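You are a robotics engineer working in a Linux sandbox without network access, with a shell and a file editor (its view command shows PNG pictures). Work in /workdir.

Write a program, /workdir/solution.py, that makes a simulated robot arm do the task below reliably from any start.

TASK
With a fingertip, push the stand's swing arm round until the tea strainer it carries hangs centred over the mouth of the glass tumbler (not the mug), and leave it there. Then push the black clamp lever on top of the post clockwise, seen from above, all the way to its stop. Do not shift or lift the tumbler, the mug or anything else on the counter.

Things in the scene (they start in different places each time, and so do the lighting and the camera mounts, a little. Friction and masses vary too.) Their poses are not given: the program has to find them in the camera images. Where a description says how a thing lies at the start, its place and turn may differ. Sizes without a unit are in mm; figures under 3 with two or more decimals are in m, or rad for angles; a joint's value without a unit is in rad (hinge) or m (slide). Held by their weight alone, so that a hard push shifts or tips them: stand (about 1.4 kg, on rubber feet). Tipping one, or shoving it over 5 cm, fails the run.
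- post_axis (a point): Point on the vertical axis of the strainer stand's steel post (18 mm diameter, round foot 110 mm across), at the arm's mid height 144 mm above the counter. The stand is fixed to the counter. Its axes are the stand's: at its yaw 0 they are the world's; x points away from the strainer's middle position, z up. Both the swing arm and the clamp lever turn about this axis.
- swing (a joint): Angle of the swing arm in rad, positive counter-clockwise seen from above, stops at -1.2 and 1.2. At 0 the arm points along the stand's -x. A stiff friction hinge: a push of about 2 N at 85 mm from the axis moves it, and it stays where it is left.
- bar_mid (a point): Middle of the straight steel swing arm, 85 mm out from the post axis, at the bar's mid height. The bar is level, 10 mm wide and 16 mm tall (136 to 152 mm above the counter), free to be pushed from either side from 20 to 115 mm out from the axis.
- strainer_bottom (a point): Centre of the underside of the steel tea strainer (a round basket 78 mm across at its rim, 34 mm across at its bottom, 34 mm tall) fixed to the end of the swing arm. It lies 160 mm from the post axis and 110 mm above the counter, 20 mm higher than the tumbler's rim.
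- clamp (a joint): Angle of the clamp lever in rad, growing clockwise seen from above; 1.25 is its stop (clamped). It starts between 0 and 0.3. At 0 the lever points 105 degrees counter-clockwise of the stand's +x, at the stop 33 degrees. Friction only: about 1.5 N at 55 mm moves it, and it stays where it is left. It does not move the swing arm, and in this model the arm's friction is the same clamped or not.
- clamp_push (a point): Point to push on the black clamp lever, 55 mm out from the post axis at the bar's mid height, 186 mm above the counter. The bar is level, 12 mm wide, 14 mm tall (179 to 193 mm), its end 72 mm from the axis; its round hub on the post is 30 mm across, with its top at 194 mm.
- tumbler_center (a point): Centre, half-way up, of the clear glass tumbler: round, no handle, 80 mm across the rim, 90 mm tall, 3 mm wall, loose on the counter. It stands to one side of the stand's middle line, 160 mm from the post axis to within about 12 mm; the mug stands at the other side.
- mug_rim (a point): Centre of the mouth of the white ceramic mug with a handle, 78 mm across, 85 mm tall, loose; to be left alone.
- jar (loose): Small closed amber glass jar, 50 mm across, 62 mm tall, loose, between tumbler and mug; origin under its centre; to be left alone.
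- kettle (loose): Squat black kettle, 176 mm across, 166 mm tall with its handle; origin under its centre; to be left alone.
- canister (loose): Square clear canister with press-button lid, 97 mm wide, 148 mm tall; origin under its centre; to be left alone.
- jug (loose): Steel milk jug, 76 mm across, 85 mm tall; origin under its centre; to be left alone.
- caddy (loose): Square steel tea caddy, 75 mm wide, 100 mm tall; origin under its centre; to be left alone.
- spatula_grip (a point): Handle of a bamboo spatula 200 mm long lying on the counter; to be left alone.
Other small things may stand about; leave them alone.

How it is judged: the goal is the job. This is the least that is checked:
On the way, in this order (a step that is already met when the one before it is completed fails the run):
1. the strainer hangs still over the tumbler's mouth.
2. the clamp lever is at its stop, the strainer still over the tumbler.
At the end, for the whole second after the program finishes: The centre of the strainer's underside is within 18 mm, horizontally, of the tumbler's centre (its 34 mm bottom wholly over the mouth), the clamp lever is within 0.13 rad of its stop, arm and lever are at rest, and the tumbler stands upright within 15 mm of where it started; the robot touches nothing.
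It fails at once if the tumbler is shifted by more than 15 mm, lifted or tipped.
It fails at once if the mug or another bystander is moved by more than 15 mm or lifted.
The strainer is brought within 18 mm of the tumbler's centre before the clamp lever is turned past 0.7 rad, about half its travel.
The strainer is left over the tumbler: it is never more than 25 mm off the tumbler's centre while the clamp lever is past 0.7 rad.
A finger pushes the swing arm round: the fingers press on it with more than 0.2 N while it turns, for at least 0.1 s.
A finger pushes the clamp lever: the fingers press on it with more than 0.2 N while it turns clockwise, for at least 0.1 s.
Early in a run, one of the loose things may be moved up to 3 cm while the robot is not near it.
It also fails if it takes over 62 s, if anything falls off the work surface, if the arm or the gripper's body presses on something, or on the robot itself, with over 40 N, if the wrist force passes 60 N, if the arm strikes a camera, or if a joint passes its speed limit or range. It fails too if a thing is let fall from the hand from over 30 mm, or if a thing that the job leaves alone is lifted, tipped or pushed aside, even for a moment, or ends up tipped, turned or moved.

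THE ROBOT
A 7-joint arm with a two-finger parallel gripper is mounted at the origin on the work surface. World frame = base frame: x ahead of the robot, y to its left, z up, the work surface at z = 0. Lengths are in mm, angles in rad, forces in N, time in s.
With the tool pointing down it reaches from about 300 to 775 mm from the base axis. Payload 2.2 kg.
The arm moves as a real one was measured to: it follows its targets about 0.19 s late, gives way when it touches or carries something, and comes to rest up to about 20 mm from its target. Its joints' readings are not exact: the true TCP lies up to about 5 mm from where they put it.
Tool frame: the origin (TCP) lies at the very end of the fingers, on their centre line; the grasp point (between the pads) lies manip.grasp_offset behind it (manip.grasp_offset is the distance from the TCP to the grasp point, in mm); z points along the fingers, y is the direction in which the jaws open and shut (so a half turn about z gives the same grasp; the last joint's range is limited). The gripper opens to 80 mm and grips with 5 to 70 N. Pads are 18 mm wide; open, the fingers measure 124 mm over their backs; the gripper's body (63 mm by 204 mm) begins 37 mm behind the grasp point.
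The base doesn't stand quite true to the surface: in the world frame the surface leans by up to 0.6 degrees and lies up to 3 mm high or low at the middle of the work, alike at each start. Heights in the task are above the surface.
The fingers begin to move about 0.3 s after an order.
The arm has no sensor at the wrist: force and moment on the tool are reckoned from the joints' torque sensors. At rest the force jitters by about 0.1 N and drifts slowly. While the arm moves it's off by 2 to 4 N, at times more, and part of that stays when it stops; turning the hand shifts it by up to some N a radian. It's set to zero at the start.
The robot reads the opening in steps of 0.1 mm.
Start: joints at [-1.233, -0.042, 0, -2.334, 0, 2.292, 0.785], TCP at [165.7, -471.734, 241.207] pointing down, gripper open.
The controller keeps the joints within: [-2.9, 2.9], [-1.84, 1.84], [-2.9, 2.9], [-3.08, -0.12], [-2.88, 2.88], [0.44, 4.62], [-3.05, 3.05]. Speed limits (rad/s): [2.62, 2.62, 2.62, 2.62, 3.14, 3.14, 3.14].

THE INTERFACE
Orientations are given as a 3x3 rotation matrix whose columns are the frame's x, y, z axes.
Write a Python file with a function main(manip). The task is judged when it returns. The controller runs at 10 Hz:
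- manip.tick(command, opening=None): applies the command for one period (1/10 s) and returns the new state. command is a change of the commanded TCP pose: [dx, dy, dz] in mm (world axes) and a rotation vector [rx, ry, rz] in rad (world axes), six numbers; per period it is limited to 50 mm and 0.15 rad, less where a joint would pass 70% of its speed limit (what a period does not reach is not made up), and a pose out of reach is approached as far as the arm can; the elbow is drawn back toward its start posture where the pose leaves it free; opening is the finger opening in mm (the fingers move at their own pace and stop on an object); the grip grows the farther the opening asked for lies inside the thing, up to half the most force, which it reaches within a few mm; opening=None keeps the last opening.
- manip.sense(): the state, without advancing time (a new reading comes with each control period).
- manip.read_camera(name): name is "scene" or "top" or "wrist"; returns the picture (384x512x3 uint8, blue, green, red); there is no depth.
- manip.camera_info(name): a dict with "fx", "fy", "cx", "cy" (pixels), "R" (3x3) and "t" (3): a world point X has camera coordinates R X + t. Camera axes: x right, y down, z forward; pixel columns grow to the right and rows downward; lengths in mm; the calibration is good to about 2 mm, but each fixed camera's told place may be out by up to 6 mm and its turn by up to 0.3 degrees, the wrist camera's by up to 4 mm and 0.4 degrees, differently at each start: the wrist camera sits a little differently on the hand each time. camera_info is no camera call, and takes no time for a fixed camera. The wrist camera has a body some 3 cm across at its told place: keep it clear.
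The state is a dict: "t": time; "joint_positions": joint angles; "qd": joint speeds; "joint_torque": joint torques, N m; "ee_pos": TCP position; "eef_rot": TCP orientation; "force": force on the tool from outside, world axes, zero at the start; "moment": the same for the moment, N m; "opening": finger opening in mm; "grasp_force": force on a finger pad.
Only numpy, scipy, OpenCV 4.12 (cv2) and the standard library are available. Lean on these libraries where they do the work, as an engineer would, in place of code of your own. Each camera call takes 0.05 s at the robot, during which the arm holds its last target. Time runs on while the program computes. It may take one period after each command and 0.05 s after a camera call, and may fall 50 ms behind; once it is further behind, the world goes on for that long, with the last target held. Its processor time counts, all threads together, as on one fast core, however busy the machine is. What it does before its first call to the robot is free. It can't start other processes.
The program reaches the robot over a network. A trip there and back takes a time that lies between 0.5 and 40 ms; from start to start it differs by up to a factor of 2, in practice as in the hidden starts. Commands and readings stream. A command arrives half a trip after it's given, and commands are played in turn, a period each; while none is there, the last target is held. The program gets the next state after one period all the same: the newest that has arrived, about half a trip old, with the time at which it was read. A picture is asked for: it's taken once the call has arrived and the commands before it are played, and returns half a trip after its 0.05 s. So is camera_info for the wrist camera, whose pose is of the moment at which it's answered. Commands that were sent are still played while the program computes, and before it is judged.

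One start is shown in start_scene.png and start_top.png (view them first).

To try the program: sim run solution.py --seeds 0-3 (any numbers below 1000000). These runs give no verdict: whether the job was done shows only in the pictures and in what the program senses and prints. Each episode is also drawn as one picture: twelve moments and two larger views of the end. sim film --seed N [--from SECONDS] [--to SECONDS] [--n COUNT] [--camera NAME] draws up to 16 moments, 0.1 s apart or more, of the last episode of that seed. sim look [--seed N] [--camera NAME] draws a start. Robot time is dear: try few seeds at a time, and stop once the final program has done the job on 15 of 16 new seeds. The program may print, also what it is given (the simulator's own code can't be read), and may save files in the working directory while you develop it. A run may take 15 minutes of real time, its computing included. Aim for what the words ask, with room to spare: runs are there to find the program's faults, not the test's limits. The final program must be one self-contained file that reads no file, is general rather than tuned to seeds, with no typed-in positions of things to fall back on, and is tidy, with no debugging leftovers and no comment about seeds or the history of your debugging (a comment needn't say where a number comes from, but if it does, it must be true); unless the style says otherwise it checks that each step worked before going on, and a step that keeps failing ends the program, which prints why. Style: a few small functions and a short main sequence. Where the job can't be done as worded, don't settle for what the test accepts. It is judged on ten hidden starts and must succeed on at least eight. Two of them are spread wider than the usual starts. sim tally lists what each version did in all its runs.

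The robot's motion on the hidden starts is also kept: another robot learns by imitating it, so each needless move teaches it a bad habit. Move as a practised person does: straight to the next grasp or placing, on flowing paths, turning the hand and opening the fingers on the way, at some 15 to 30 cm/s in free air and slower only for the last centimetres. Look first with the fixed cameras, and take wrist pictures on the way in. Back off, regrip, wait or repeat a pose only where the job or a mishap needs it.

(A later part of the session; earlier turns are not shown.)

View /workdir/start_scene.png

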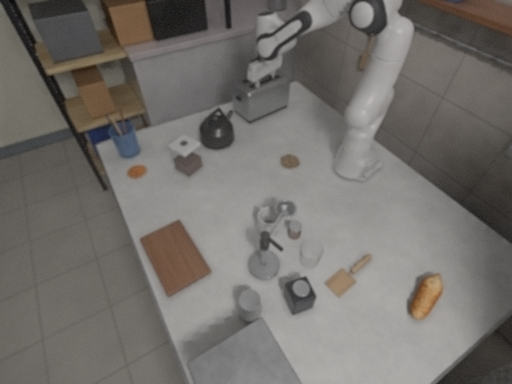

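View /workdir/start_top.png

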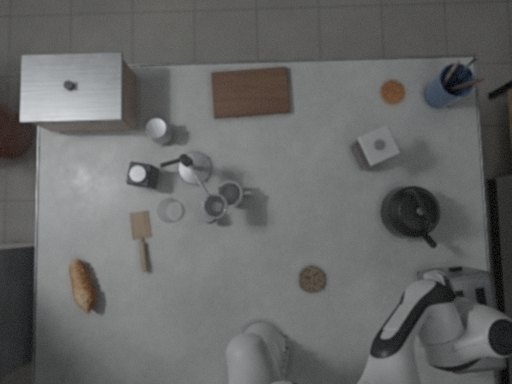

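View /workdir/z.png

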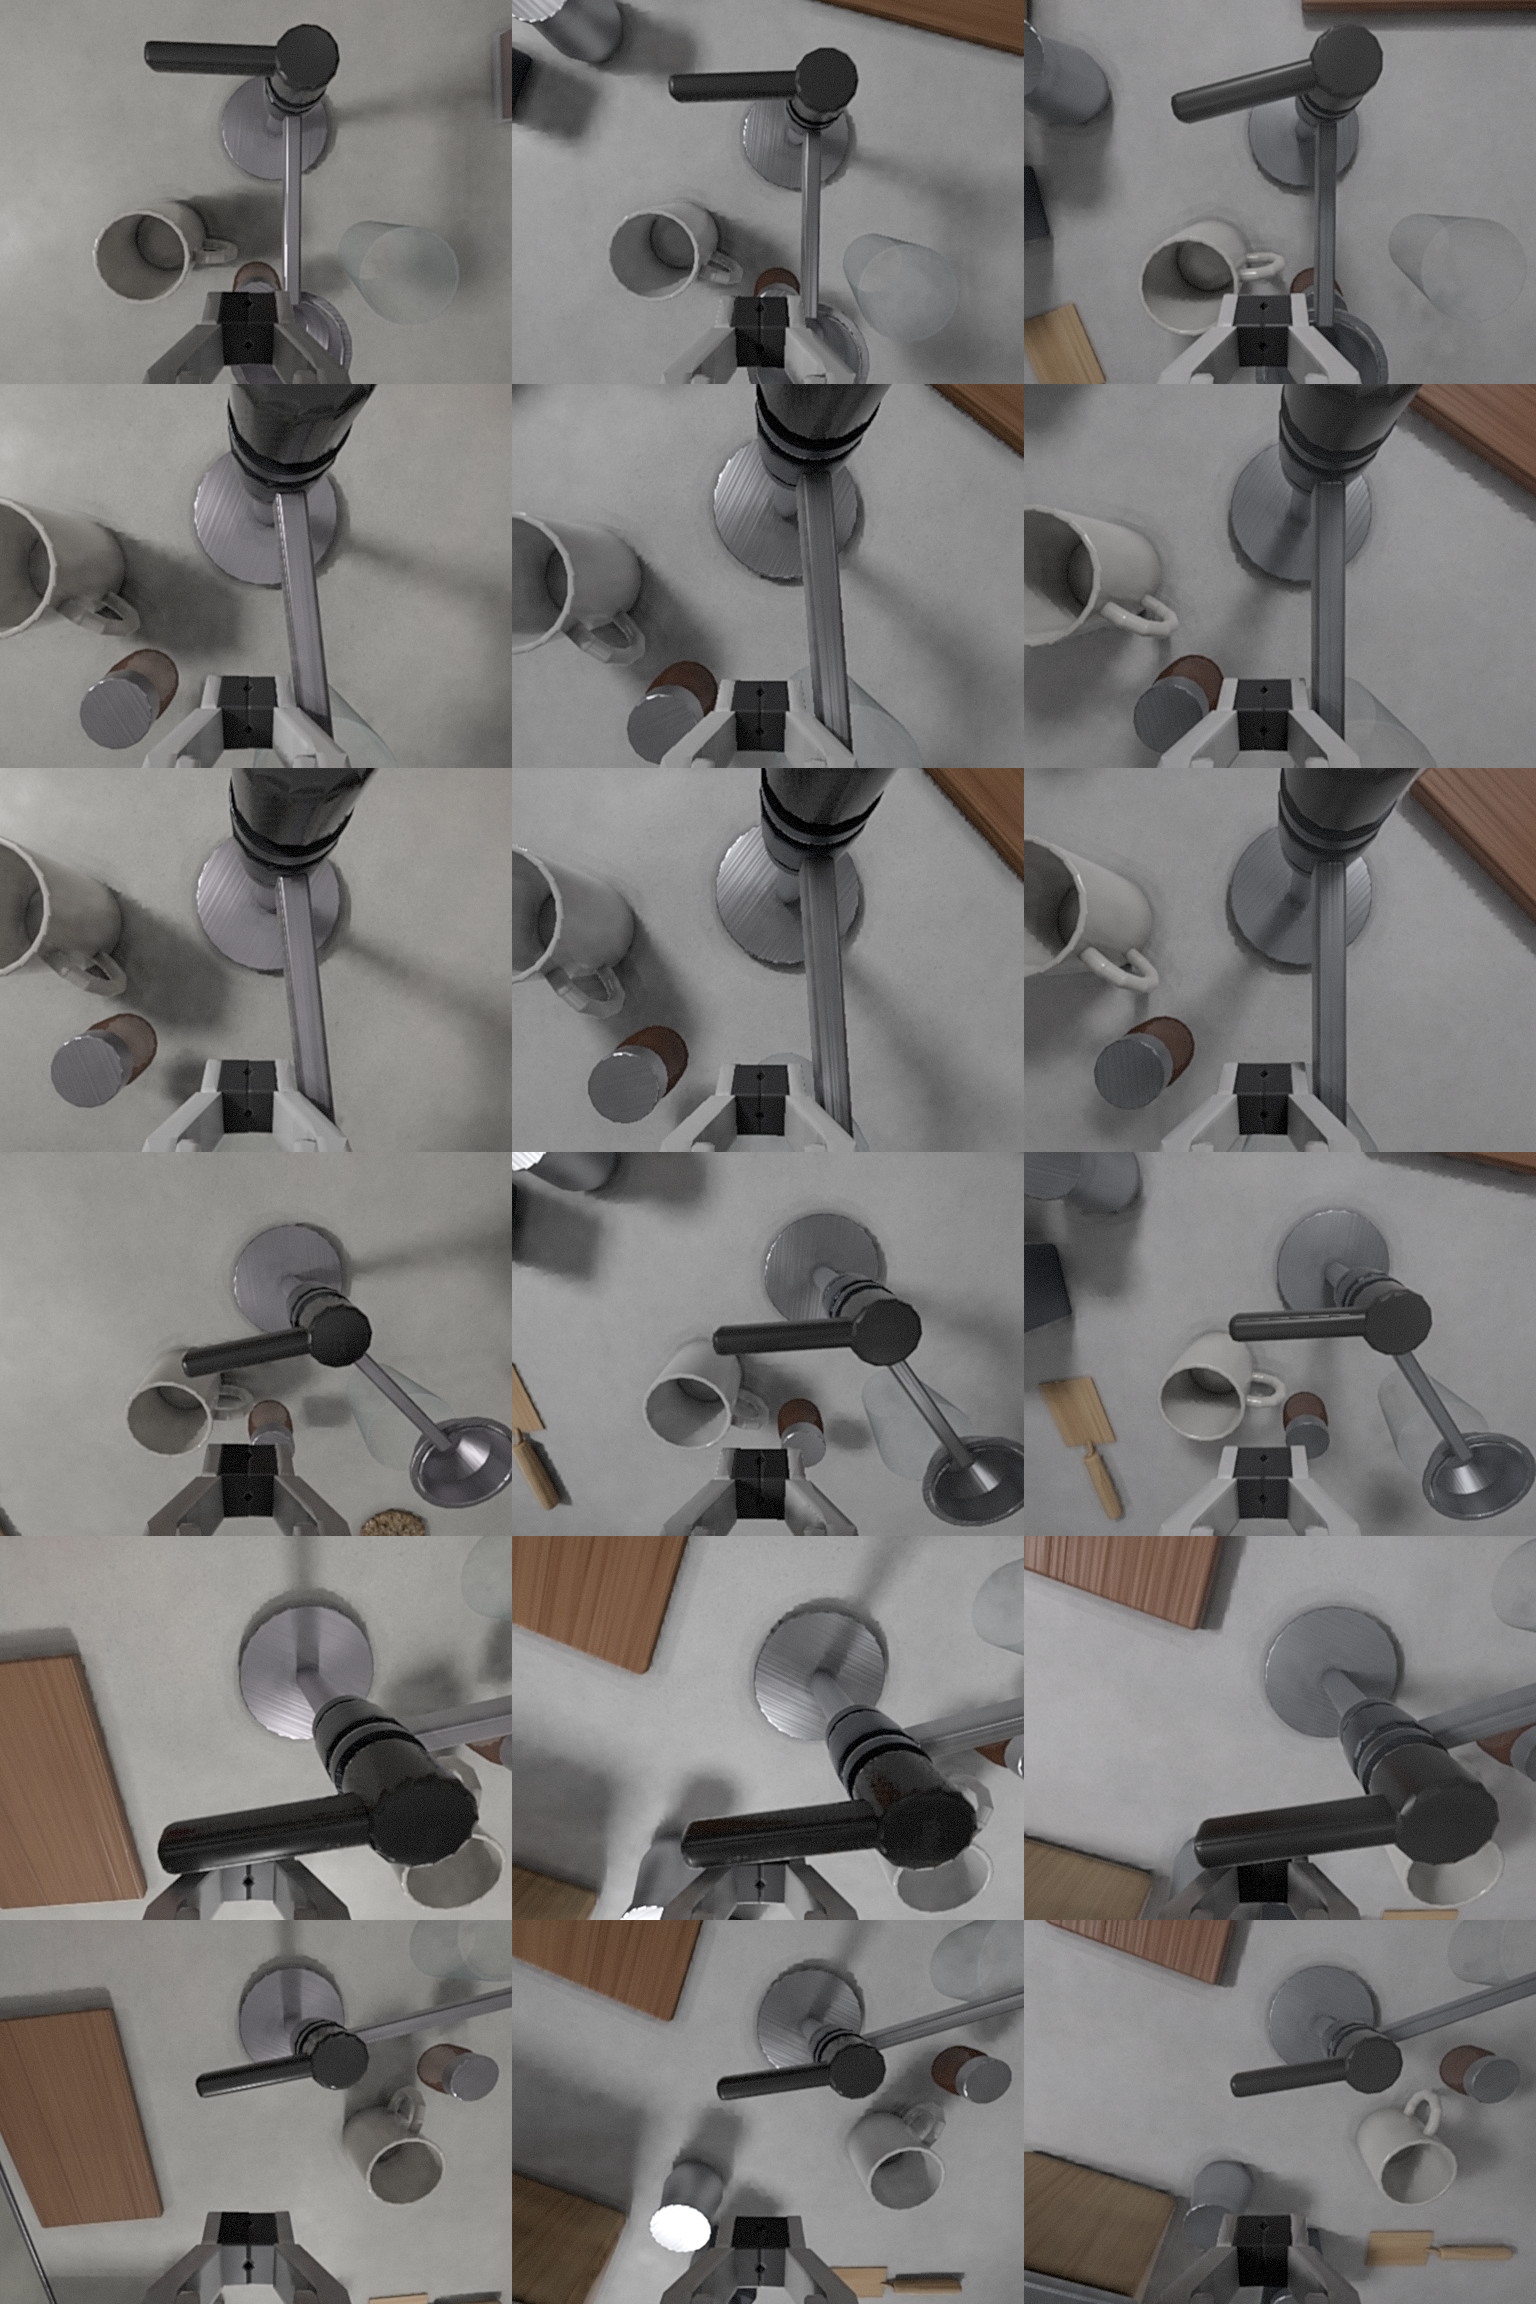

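```bash
cd /workdir; cat > t5.py <<'E'
import pickle,glob,sys,numpy as np,cv2
np.set_printoptions(precision=2,suppress=True,linewidth=170,legacy='1.25')
DBG=print
exec(open('vis.py').read());exec(open('ov.py').read())
R=[pickle.load(open(f,'rb')) for f in sorted(glob.glob('data/r_*'))[-3:]]
O=[]
for r in R:
    s,L,P,T=r;print('----',s)
    n=[t[1] for t in T if t[0]=='slow'][0]
    row=[]
    for k,lv in ((4,0),(5,1.35),(6,1.3)):
        v=View(*P[k][:2]);q=refit_stand(v,Scene(s['post'],s['arm'],s['lever']-lv,s['glass']),20);row.append(overlay(P[k][0],v,q,1))
    O.append(np.hstack(row))
    for k in range(n-12,P[5][3]+3):
        ref,cmd,st=L[k];a=ref[3]+np.pi/2+.1;d=unit(a-np.pi/2);m=bearing(st['ee_pos']-s['post']);m0=bearing(L[k-1][2]['ee_pos']-s['post'])
        print(k,'meas %.3f v %.3f'%(s['lever']-m+.28,(m0-m)/(st['t']-L[k-1][2]['t'])),'F %.1f'%(-st['force']@d),'M',st['eef_rot'].T@st['moment'],st['joint_torque'])
cv2.imwrite('z.png',np.vstack(O))
E
python3 t5.py; sim film --seed 3 --from 9 --to 13.5 --n 12 --camera scene
```

View /workdir/z.png

View /workdir/pics/film_42_3.png

```text
---- {'post': array([576.43, -82.28,  -3.  ]), 'arm': 3.8061662876634514, 'lever': 1.4570000000000003, 'glass': array([-143.8 ,  -84.05,    0.  ])}
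refit [576.43 -82.28  -3.  ] 3.807 1.657 3.12
refit [587.46 -91.56   0.  ] 3.774 0.228 1.42
refit [586.4  -90.71  -6.39] 3.568 0.179 2.2
72 meas -0.159 v 0.054 F 0.9 M [-0.06 -0.16  0.  ] [  1.44 -25.63   5.44  17.75  -0.22   2.75  -0.48]
73 meas -0.168 v -0.089 F 2.1 M [-0.05 -0.34  0.02] [  1.32 -26.83   5.75  19.73  -0.09   3.36  -0.4 ]
74 meas -0.159 v 0.083 F 2.5 M [-0.05 -0.34  0.02] [  1.18 -28.53   5.86  21.46  -0.05   3.35  -0.43]
75 meas -0.136 v 0.234 F 3.1 M [-0.06 -0.38  0.02] [  1.43 -29.82   6.18  21.52   0.33   3.6   -0.3 ]
76 meas -0.099 v 0.372 F 3.6 M [ 0.16 -0.49 -0.02] [  1.41 -30.64   5.6   22.19   1.14   3.71   0.69]
77 meas -0.028 v 0.707 F 3.7 M [ 0.08 -0.55  0.03] [  1.5  -31.36   5.59  22.41   1.23   3.62   0.58]
78 meas 0.073 v 1.008 F 3.0 M [-0.11 -0.52  0.07] [  1.58 -32.61   5.88  22.71   1.31   3.46   0.45]
79 meas 0.183 v 1.108 F 3.8 M [-0.11 -0.62  0.07] [  0.79 -34.42   5.1   23.6    1.22   3.43   0.44]
80 meas 0.301 v 1.176 F 3.5 M [-0.13 -0.59  0.03] [  0.46 -35.42   4.49  23.4    1.23   2.98   0.46]
81 meas 0.422 v 1.209 F 3.6 M [-0.22 -0.57  0.03] [  0.34 -35.95   4.13  23.21   1.2    2.61   0.45]
82 meas 0.542 v 1.199 F 3.4 M [-0.22 -0.57  0.04] [  0.49 -37.11   3.98  23.41   1.24   2.45   0.47]
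83 meas 0.649 v 1.070 F 3.4 M [-0.3  -0.58  0.06] [  0.54 -38.19   3.96  23.66   1.14   2.55   0.32]
84 meas 0.732 v 0.834 F 3.0 M [-0.32 -0.54  0.07] [  0.34 -38.88   3.66  23.31   1.13   2.46   0.23]
85 meas 0.789 v 0.564 F 2.8 M [-0.31 -0.49  0.07] [  0.48 -39.24   3.55  23.29   1.2    2.42   0.35]
86 meas 0.827 v 0.384 F 3.9 M [-0.43 -0.66  0.07] [  0.59 -39.57   3.32  23.75   1.17   2.6    0.37]
87 meas 0.851 v 0.243 F 3.9 M [-0.37 -0.62  0.08] [  0.22 -40.02   2.81  24.06   1.14   2.64   0.36]
88 meas 0.874 v 0.225 F 3.5 M [-0.35 -0.62  0.09] [  0.35 -40.42   2.79  24.21   1.16   2.63   0.41]
89 meas 0.899 v 0.248 F 3.5 M [-0.3  -0.6   0.07] [  0.04 -40.35   2.24  23.94   1.17   2.53   0.4 ]
90 meas 0.927 v 0.283 F 3.2 M [-0.25 -0.58  0.06] [  0.01 -40.64   2.07  23.75   1.14   2.44   0.39]
91 meas 0.957 v 0.299 F 2.9 M [-0.19 -0.55  0.03] [ -0.03 -40.59   1.87  23.4    1.19   2.25   0.45]
92 meas 0.987 v 0.298 F 2.9 M [-0.14 -0.56  0.03] [ -0.14 -41.03   1.62  23.49   1.16   2.3    0.43]
93 meas 1.017 v 0.300 F 2.7 M [-0.11 -0.51  0.05] [ -0.11 -41.     1.46  23.3    1.16   2.21   0.42]
94 meas 1.046 v 0.294 F 3.2 M [-0.09 -0.54  0.01] [ -0.67 -40.97   0.76  23.09   1.15   2.11   0.43]
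95 meas 1.077 v 0.308 F 3.2 M [-0.05 -0.55  0.03] [ -0.75 -41.31   0.54  23.13   1.13   2.06   0.41]
96 meas 1.107 v 0.304 F 2.4 M [-0.03 -0.5   0.02] [ -0.21 -41.65   0.93  23.16   1.13   2.08   0.48]
97 meas 1.139 v 0.314 F 2.3 M [ 0.01 -0.49  0.03] [ -0.22 -42.11   0.78  23.34   1.12   2.11   0.45]
98 meas 1.170 v 0.316 F 2.6 M [ 0.02 -0.53  0.07] [ -0.35 -42.67   0.57  23.74   1.1    2.22   0.41]
99 meas 1.201 v 0.309 F 2.7 M [ 0.01 -0.49  0.06] [ -0.45 -42.4    0.35  23.5    1.11   2.12   0.39]
100 meas 1.233 v 0.319 F 2.4 M [ 0.08 -0.49  0.05] [ -0.45 -42.67   0.21  23.38   1.11   2.03   0.43]
101 meas 1.265 v 0.314 F 2.1 M [ 0.11 -0.49  0.05] [ -0.34 -43.02   0.2   23.37   1.15   2.01   0.45]
102 meas 1.295 v 0.302 F 2.2 M [ 0.11 -0.47  0.03] [ -0.37 -42.86  -0.01  23.23   1.15   1.96   0.44]
103 meas 1.325 v 0.299 F 2.3 M [ 0.14 -0.44  0.03] [ -0.52 -42.5   -0.22  22.84   1.16   1.86   0.43]
104 meas 1.356 v 0.309 F 2.0 M [ 0.19 -0.42  0.  ] [ -0.36 -42.87  -0.21  22.82   1.16   1.76   0.48]
105 meas 1.384 v 0.284 F 2.2 M [ 0.21 -0.45  0.  ] [ -0.43 -42.94  -0.35  22.68   1.15   1.73   0.39]
106 meas 1.407 v 0.231 F 1.6 M [ 0.19 -0.4   0.01] [  0.01 -42.99   0.08  22.68   1.17   1.76   0.41]
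107 meas 1.415 v 0.083 F 1.7 M [ 0.15 -0.46  0.01] [ -0.07 -43.42  -0.19  22.99   1.12   1.81   0.41]
108 meas 1.414 v -0.010 F 1.7 M [ 0.15 -0.45  0.02] [ -0.14 -43.43  -0.27  23.04   1.09   1.8    0.43]
109 meas 1.414 v -0.004 F 1.6 M [ 0.14 -0.44  0.02] [  0.07 -43.61  -0.12  23.22   1.18   1.91   0.46]
110 meas 1.395 v -0.192 F -1.3 M [-0.05 -0.03  0.03] [  2.85 -45.31   2.32  23.81   1.18   2.05   0.4 ]
111 meas 1.338 v -0.567 F -2.7 M [-0.02  0.05 -0.01] [  3.57 -48.45   3.26  24.73   1.34   2.08   0.46]
---- {'post': array([618.2 ,  83.61,  -1.11]), 'arm': 4.138637284286536, 'lever': 1.9780000000000002, 'glass': array([ -99.37, -127.22,    0.  ])}
refit [618.2   83.61  -1.11] 4.139 1.975 2.63
refit [622.28  86.05  -4.11] 3.917 0.727 1.63
refit [624.56  84.26  -5.22] 3.914 0.641 2.83
74 meas -0.254 v -0.333 F 0.4 M [-0.11 -0.03  0.03] [  1.34 -34.62   2.34  20.26  -0.1    3.04  -0.48]
75 meas -0.248 v 0.059 F -0.3 M [-0.19 -0.01 -0.  ] [  0.72 -34.97   1.79  20.85  -0.03   2.87  -0.38]
76 meas -0.214 v 0.335 F 1.1 M [-0.15 -0.03  0.07] [  1.3  -36.71   2.48  22.17  -0.04   3.04  -0.5 ]
77 meas -0.139 v 0.756 F 2.0 M [-0.06  0.08  0.17] [  0.91 -37.77   2.15  22.06   0.03   3.04  -0.27]
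78 meas -0.059 v 0.797 F 2.0 M [-0.05  0.07  0.12] [  0.91 -37.92   1.96  22.07   0.58   2.8    0.58]
79 meas 0.026 v 0.847 F 2.0 M [ 0.24 -0.3  -0.02] [  1.45 -38.47   2.37  22.19   0.91   2.53   0.65]
80 meas 0.122 v 0.962 F 3.2 M [-0.   -0.24  0.11] [  1.29 -39.01   2.29  23.04   1.03   2.46   0.44]
81 meas 0.225 v 1.027 F 2.7 M [ 0.02 -0.29  0.04] [  1.14 -39.07   2.06  22.7    1.31   2.09   0.46]
82 meas 0.336 v 1.115 F 2.9 M [ 0.14 -0.26  0.07] [  1.37 -40.33   2.07  23.37   1.2    2.02   0.45]
83 meas 0.441 v 1.052 F 1.9 M [-0.07 -0.32  0.  ] [  0.89 -40.05   1.43  22.51   1.38   1.88   0.49]
84 meas 0.545 v 1.033 F 1.6 M [-0.01 -0.33 -0.02] [  0.66 -41.57   1.05  23.03   1.3    1.96   0.49]
85 meas 0.646 v 1.014 F 2.7 M [-0.11 -0.27  0.11] [  0.48 -41.74   0.73  23.06   1.25   1.97   0.29]
86 meas 0.738 v 0.914 F 1.9 M [-0.13 -0.26  0.05] [  1.73 -42.15   1.85  23.     1.29   2.01   0.28]
87 meas 0.807 v 0.695 F 1.8 M [-0.09 -0.25  0.02] [  1.58 -42.91   1.48  23.26   1.33   1.99   0.36]
88 meas 0.855 v 0.482 F 2.5 M [-0.15 -0.22  0.08] [  1.23 -42.56   0.98  23.13   1.32   2.     0.42]
89 meas 0.890 v 0.348 F 2.3 M [-0.13 -0.24  0.05] [  1.45 -42.61   1.13  23.16   1.34   2.01   0.37]
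90 meas 0.920 v 0.304 F 2.8 M [-0.13 -0.2   0.08] [  1.63 -42.56   1.14  23.42   1.31   2.08   0.38]
91 meas 0.949 v 0.286 F 2.5 M [-0.22 -0.24  0.06] [  1.22 -42.35   0.78  23.06   1.36   2.01   0.37]
92 meas 0.979 v 0.298 F 2.7 M [-0.23 -0.22  0.09] [  1.06 -42.62   0.54  23.13   1.36   2.02   0.38]
93 meas 1.008 v 0.289 F 2.7 M [-0.19 -0.22  0.09] [  0.89 -43.01   0.22  23.29   1.31   2.02   0.35]
94 meas 1.037 v 0.291 F 2.4 M [-0.11 -0.21  0.07] [  1.17 -43.61   0.42  23.71   1.34   2.03   0.37]
95 meas 1.067 v 0.298 F 2.4 M [-0.12 -0.22  0.07] [  0.89 -43.76   0.1   23.59   1.31   2.06   0.4 ]
96 meas 1.096 v 0.291 F 1.9 M [-0.08 -0.24  0.02] [  1.13 -44.26   0.17  23.78   1.32   2.01   0.41]
97 meas 1.125 v 0.291 F 1.7 M [-0.05 -0.22  0.02] [  1.13 -44.52   0.16  23.88   1.31   2.     0.39]
98 meas 1.142 v 0.175 F 2.3 M [-0.13 -0.4  -0.02] [  0.93 -44.55  -0.12  24.05   1.24   2.15   0.45]
99 meas 1.157 v 0.151 F 2.4 M [-0.06 -0.43 -0.03] [  0.72 -44.67  -0.33  24.15   1.24   2.15   0.49]
100 meas 1.178 v 0.207 F 2.2 M [-0.   -0.43 -0.03] [  0.78 -44.65  -0.4   24.08   1.24   2.1    0.5 ]
101 meas 1.205 v 0.272 F 2.3 M [-0.04 -0.44 -0.03] [  0.23 -44.49  -0.91  23.62   1.29   2.01   0.53]
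102 meas 1.236 v 0.303 F 1.9 M [ 0.   -0.46 -0.05] [  0.29 -44.74  -0.89  23.48   1.24   1.91   0.54]
103 meas 1.265 v 0.298 F 1.9 M [ 0.07 -0.44 -0.05] [  0.45 -44.95  -0.89  23.72   1.26   1.95   0.53]
104 meas 1.296 v 0.303 F 1.1 M [ 0.11 -0.47 -0.11] [  0.7  -45.08  -0.76  23.51   1.31   1.89   0.58]
105 meas 1.326 v 0.302 F 0.9 M [ 0.15 -0.46 -0.13] [  0.75 -45.19  -0.75  23.43   1.29   1.81   0.59]
106 meas 1.357 v 0.312 F 1.5 M [ 0.11 -0.45 -0.08] [  0.18 -45.03  -1.27  23.19   1.29   1.74   0.54]
107 meas 1.387 v 0.299 F 1.7 M [ 0.11 -0.42 -0.05] [  0.13 -44.73  -1.31  22.85   1.23   1.71   0.44]
108 meas 1.412 v 0.251 F 1.6 M [ 0.08 -0.41 -0.06] [  0.34 -44.71  -1.04  22.87   1.24   1.77   0.46]
109 meas 1.418 v 0.056 F 1.8 M [-0.03 -0.48 -0.08] [  0.22 -44.59  -0.89  22.98   1.22   1.87   0.51]
110 meas 1.418 v -0.001 F 1.7 M [ 0.05 -0.47 -0.08] [  0.18 -44.72  -0.8   23.09   1.2    1.82   0.54]
111 meas 1.418 v 0.002 F 1.5 M [ 0.06 -0.48 -0.1 ] [  0.6  -44.94  -0.28  23.01   1.06   1.83   0.57]
112 meas 1.403 v -0.147 F -1.5 M [-0.01 -0.05 -0.11] [  3.01 -46.64   1.83  23.     1.03   1.68   0.57]
113 meas 1.365 v -0.386 F -2.6 M [ 0.05 -0.07 -0.17] [  3.66 -49.83   2.6   23.97   0.98   1.72   0.65]
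---- {'post': array([641.17, 138.79,  -2.28]), 'arm': 4.044747523344109, 'lever': 1.915, 'glass': array([-106.37, -127.72,    0.  ])}
refit [641.17 138.79  -2.28] 4.044 1.912 3.01
refit [644.53 139.19  -3.78] 3.928 0.586 1.71
refit [647.23 137.58  -6.39] 3.906 0.589 2.8
83 meas -0.244 v -0.018 F -2.0 M [ 0.09  0.24 -0.45] [ -2.38 -36.95   0.59  19.77   0.04   2.34   0.  ]
84 meas -0.232 v 0.124 F -1.5 M [ 0.12  0.11 -0.49] [ -2.57 -38.89   0.59  21.96   0.08   2.58   0.06]
85 meas -0.182 v 0.494 F -1.7 M [ 0.12  0.09 -0.37] [ -1.62 -40.54   1.59  21.97   0.2    2.63  -0.07]
86 meas -0.101 v 0.814 F -1.4 M [ 0.08  0.15 -0.3 ] [ -1.38 -40.74   1.66  21.22   0.61   2.43   0.09]
87 meas -0.032 v 0.691 F -0.3 M [ 0.14  0.03 -0.43] [ -2.09 -41.32   0.7   22.12   1.46   2.37   1.14]
88 meas 0.047 v 0.782 F 1.8 M [ 0.2  -0.29 -0.4 ] [ -1.95 -41.32   0.53  22.56   1.4    2.16   1.02]
89 meas 0.140 v 0.938 F 1.0 M [ 0.03 -0.29 -0.33] [ -1.33 -42.07   1.21  22.62   1.46   1.91   0.86]
90 meas 0.247 v 1.071 F 1.2 M [-0.   -0.24 -0.39] [ -2.01 -42.09   0.29  22.19   1.53   1.4    0.92]
91 meas 0.353 v 1.052 F 1.1 M [-0.03 -0.23 -0.37] [ -1.72 -42.76   0.32  22.23   1.54   1.47   0.85]
92 meas 0.454 v 1.010 F 3.6 M [-0.1  -0.25 -0.25] [ -1.77 -43.2   -0.07  22.78   1.47   1.73   0.75]
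93 meas 0.554 v 1.008 F 3.7 M [-0.15 -0.37 -0.17] [ -1.39 -44.94   0.03  23.72   1.35   2.06   0.65]
94 meas 0.654 v 0.991 F 3.3 M [-0.17 -0.42 -0.09] [ -0.66 -46.06   0.57  24.1    1.22   2.14   0.5 ]
95 meas 0.744 v 0.905 F 1.9 M [-0.16 -0.3  -0.14] [ -0.34 -45.68   0.57  23.06   1.37   1.82   0.52]
96 meas 0.809 v 0.651 F 1.0 M [-0.15 -0.21 -0.19] [ -0.11 -45.56   0.57  22.59   1.46   1.6    0.64]
97 meas 0.853 v 0.438 F 1.1 M [-0.13 -0.26 -0.14] [  0.02 -46.16   0.46  23.1    1.4    1.72   0.59]
98 meas 0.887 v 0.343 F 1.2 M [-0.14 -0.24 -0.15] [ -0.06 -46.07   0.25  23.     1.45   1.69   0.63]
99 meas 0.918 v 0.304 F 1.5 M [-0.16 -0.22 -0.22] [ -0.6  -45.87  -0.37  22.68   1.48   1.57   0.67]
100 meas 0.948 v 0.301 F 1.9 M [-0.12 -0.26 -0.22] [ -0.84 -46.25  -0.73  22.95   1.42   1.68   0.65]
101 meas 0.977 v 0.292 F 1.8 M [-0.13 -0.26 -0.21] [ -0.62 -46.58  -0.65  23.15   1.42   1.67   0.63]
102 meas 1.006 v 0.289 F 1.7 M [-0.15 -0.23 -0.17] [ -0.4  -46.37  -0.51  22.98   1.43   1.67   0.63]
103 meas 1.035 v 0.287 F 1.4 M [-0.12 -0.22 -0.28] [ -0.66 -46.5   -0.93  22.7    1.39   1.53   0.73]
104 meas 1.063 v 0.279 F 1.8 M [-0.11 -0.26 -0.24] [ -0.83 -46.8   -1.13  22.96   1.42   1.56   0.67]
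105 meas 1.092 v 0.293 F 2.0 M [-0.1  -0.29 -0.26] [ -1.1  -47.07  -1.43  23.01   1.4    1.54   0.7 ]
106 meas 1.120 v 0.280 F 1.9 M [-0.12 -0.26 -0.2 ] [ -0.81 -47.15  -1.26  23.14   1.35   1.59   0.68]
107 meas 1.149 v 0.289 F 1.8 M [-0.14 -0.29 -0.13] [ -0.23 -47.67  -0.9   23.59   1.35   1.85   0.55]
108 meas 1.177 v 0.284 F 1.6 M [-0.12 -0.29 -0.19] [ -0.4  -47.66  -1.19  23.41   1.36   1.69   0.64]
109 meas 1.205 v 0.281 F 1.1 M [-0.15 -0.24 -0.17] [  0.07 -47.48  -0.75  23.24   1.39   1.7    0.6 ]
110 meas 1.227 v 0.221 F 2.1 M [-0.12 -0.45 -0.16] [ -0.42 -47.72  -1.43  23.46   1.27   1.72   0.63]
111 meas 1.237 v 0.098 F 2.3 M [-0.2  -0.49 -0.12] [ -0.51 -48.1   -1.46  23.86   1.26   1.89   0.59]
112 meas 1.253 v 0.158 F 2.8 M [-0.14 -0.54 -0.08] [ -0.8  -48.64  -1.81  24.22   1.17   2.     0.53]
113 meas 1.276 v 0.235 F 2.1 M [-0.11 -0.51 -0.05] [ -0.34 -48.55  -1.44  24.12   1.22   1.93   0.49]
114 meas 1.305 v 0.286 F 2.1 M [-0.06 -0.48 -0.06] [ -0.39 -48.28  -1.59  23.73   1.27   1.8    0.52]
115 meas 1.336 v 0.307 F 1.9 M [-0.02 -0.43 -0.07] [ -0.21 -48.1   -1.48  23.49   1.28   1.7    0.51]
116 meas 1.367 v 0.318 F 2.1 M [ 0.05 -0.47 -0.06] [ -0.34 -48.54  -1.61  23.64   1.15   1.69   0.48]
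117 meas 1.392 v 0.241 F 2.6 M [-0.03 -0.43 -0.02] [ -0.63 -48.3   -1.7   23.37   1.16   1.71   0.43]
118 meas 1.396 v 0.049 F 2.7 M [-0.12 -0.42 -0.01] [ -0.65 -48.13  -1.61  23.5    1.11   1.82   0.41]
119 meas 1.396 v -0.005 F 2.7 M [-0.08 -0.42 -0.01] [ -0.7  -47.95  -1.49  23.45   1.06   1.75   0.43]
120 meas 1.396 v -0.001 F 2.7 M [-0.08 -0.37 -0.  ] [ -0.34 -48.04  -1.09  23.36   1.08   1.74   0.46]
121 meas 1.383 v -0.125 F -0.1 M [-0.04  0.07  0.03] [  2.18 -49.7    1.07  23.74   1.03   1.68   0.43]
122 meas 1.341 v -0.423 F -1.2 M [ 0.05  0.03 -0.07] [  2.77 -53.16   1.71  24.52   0.98   1.6    0.56]
picture: /workdir/pics/part_0_3.png
```

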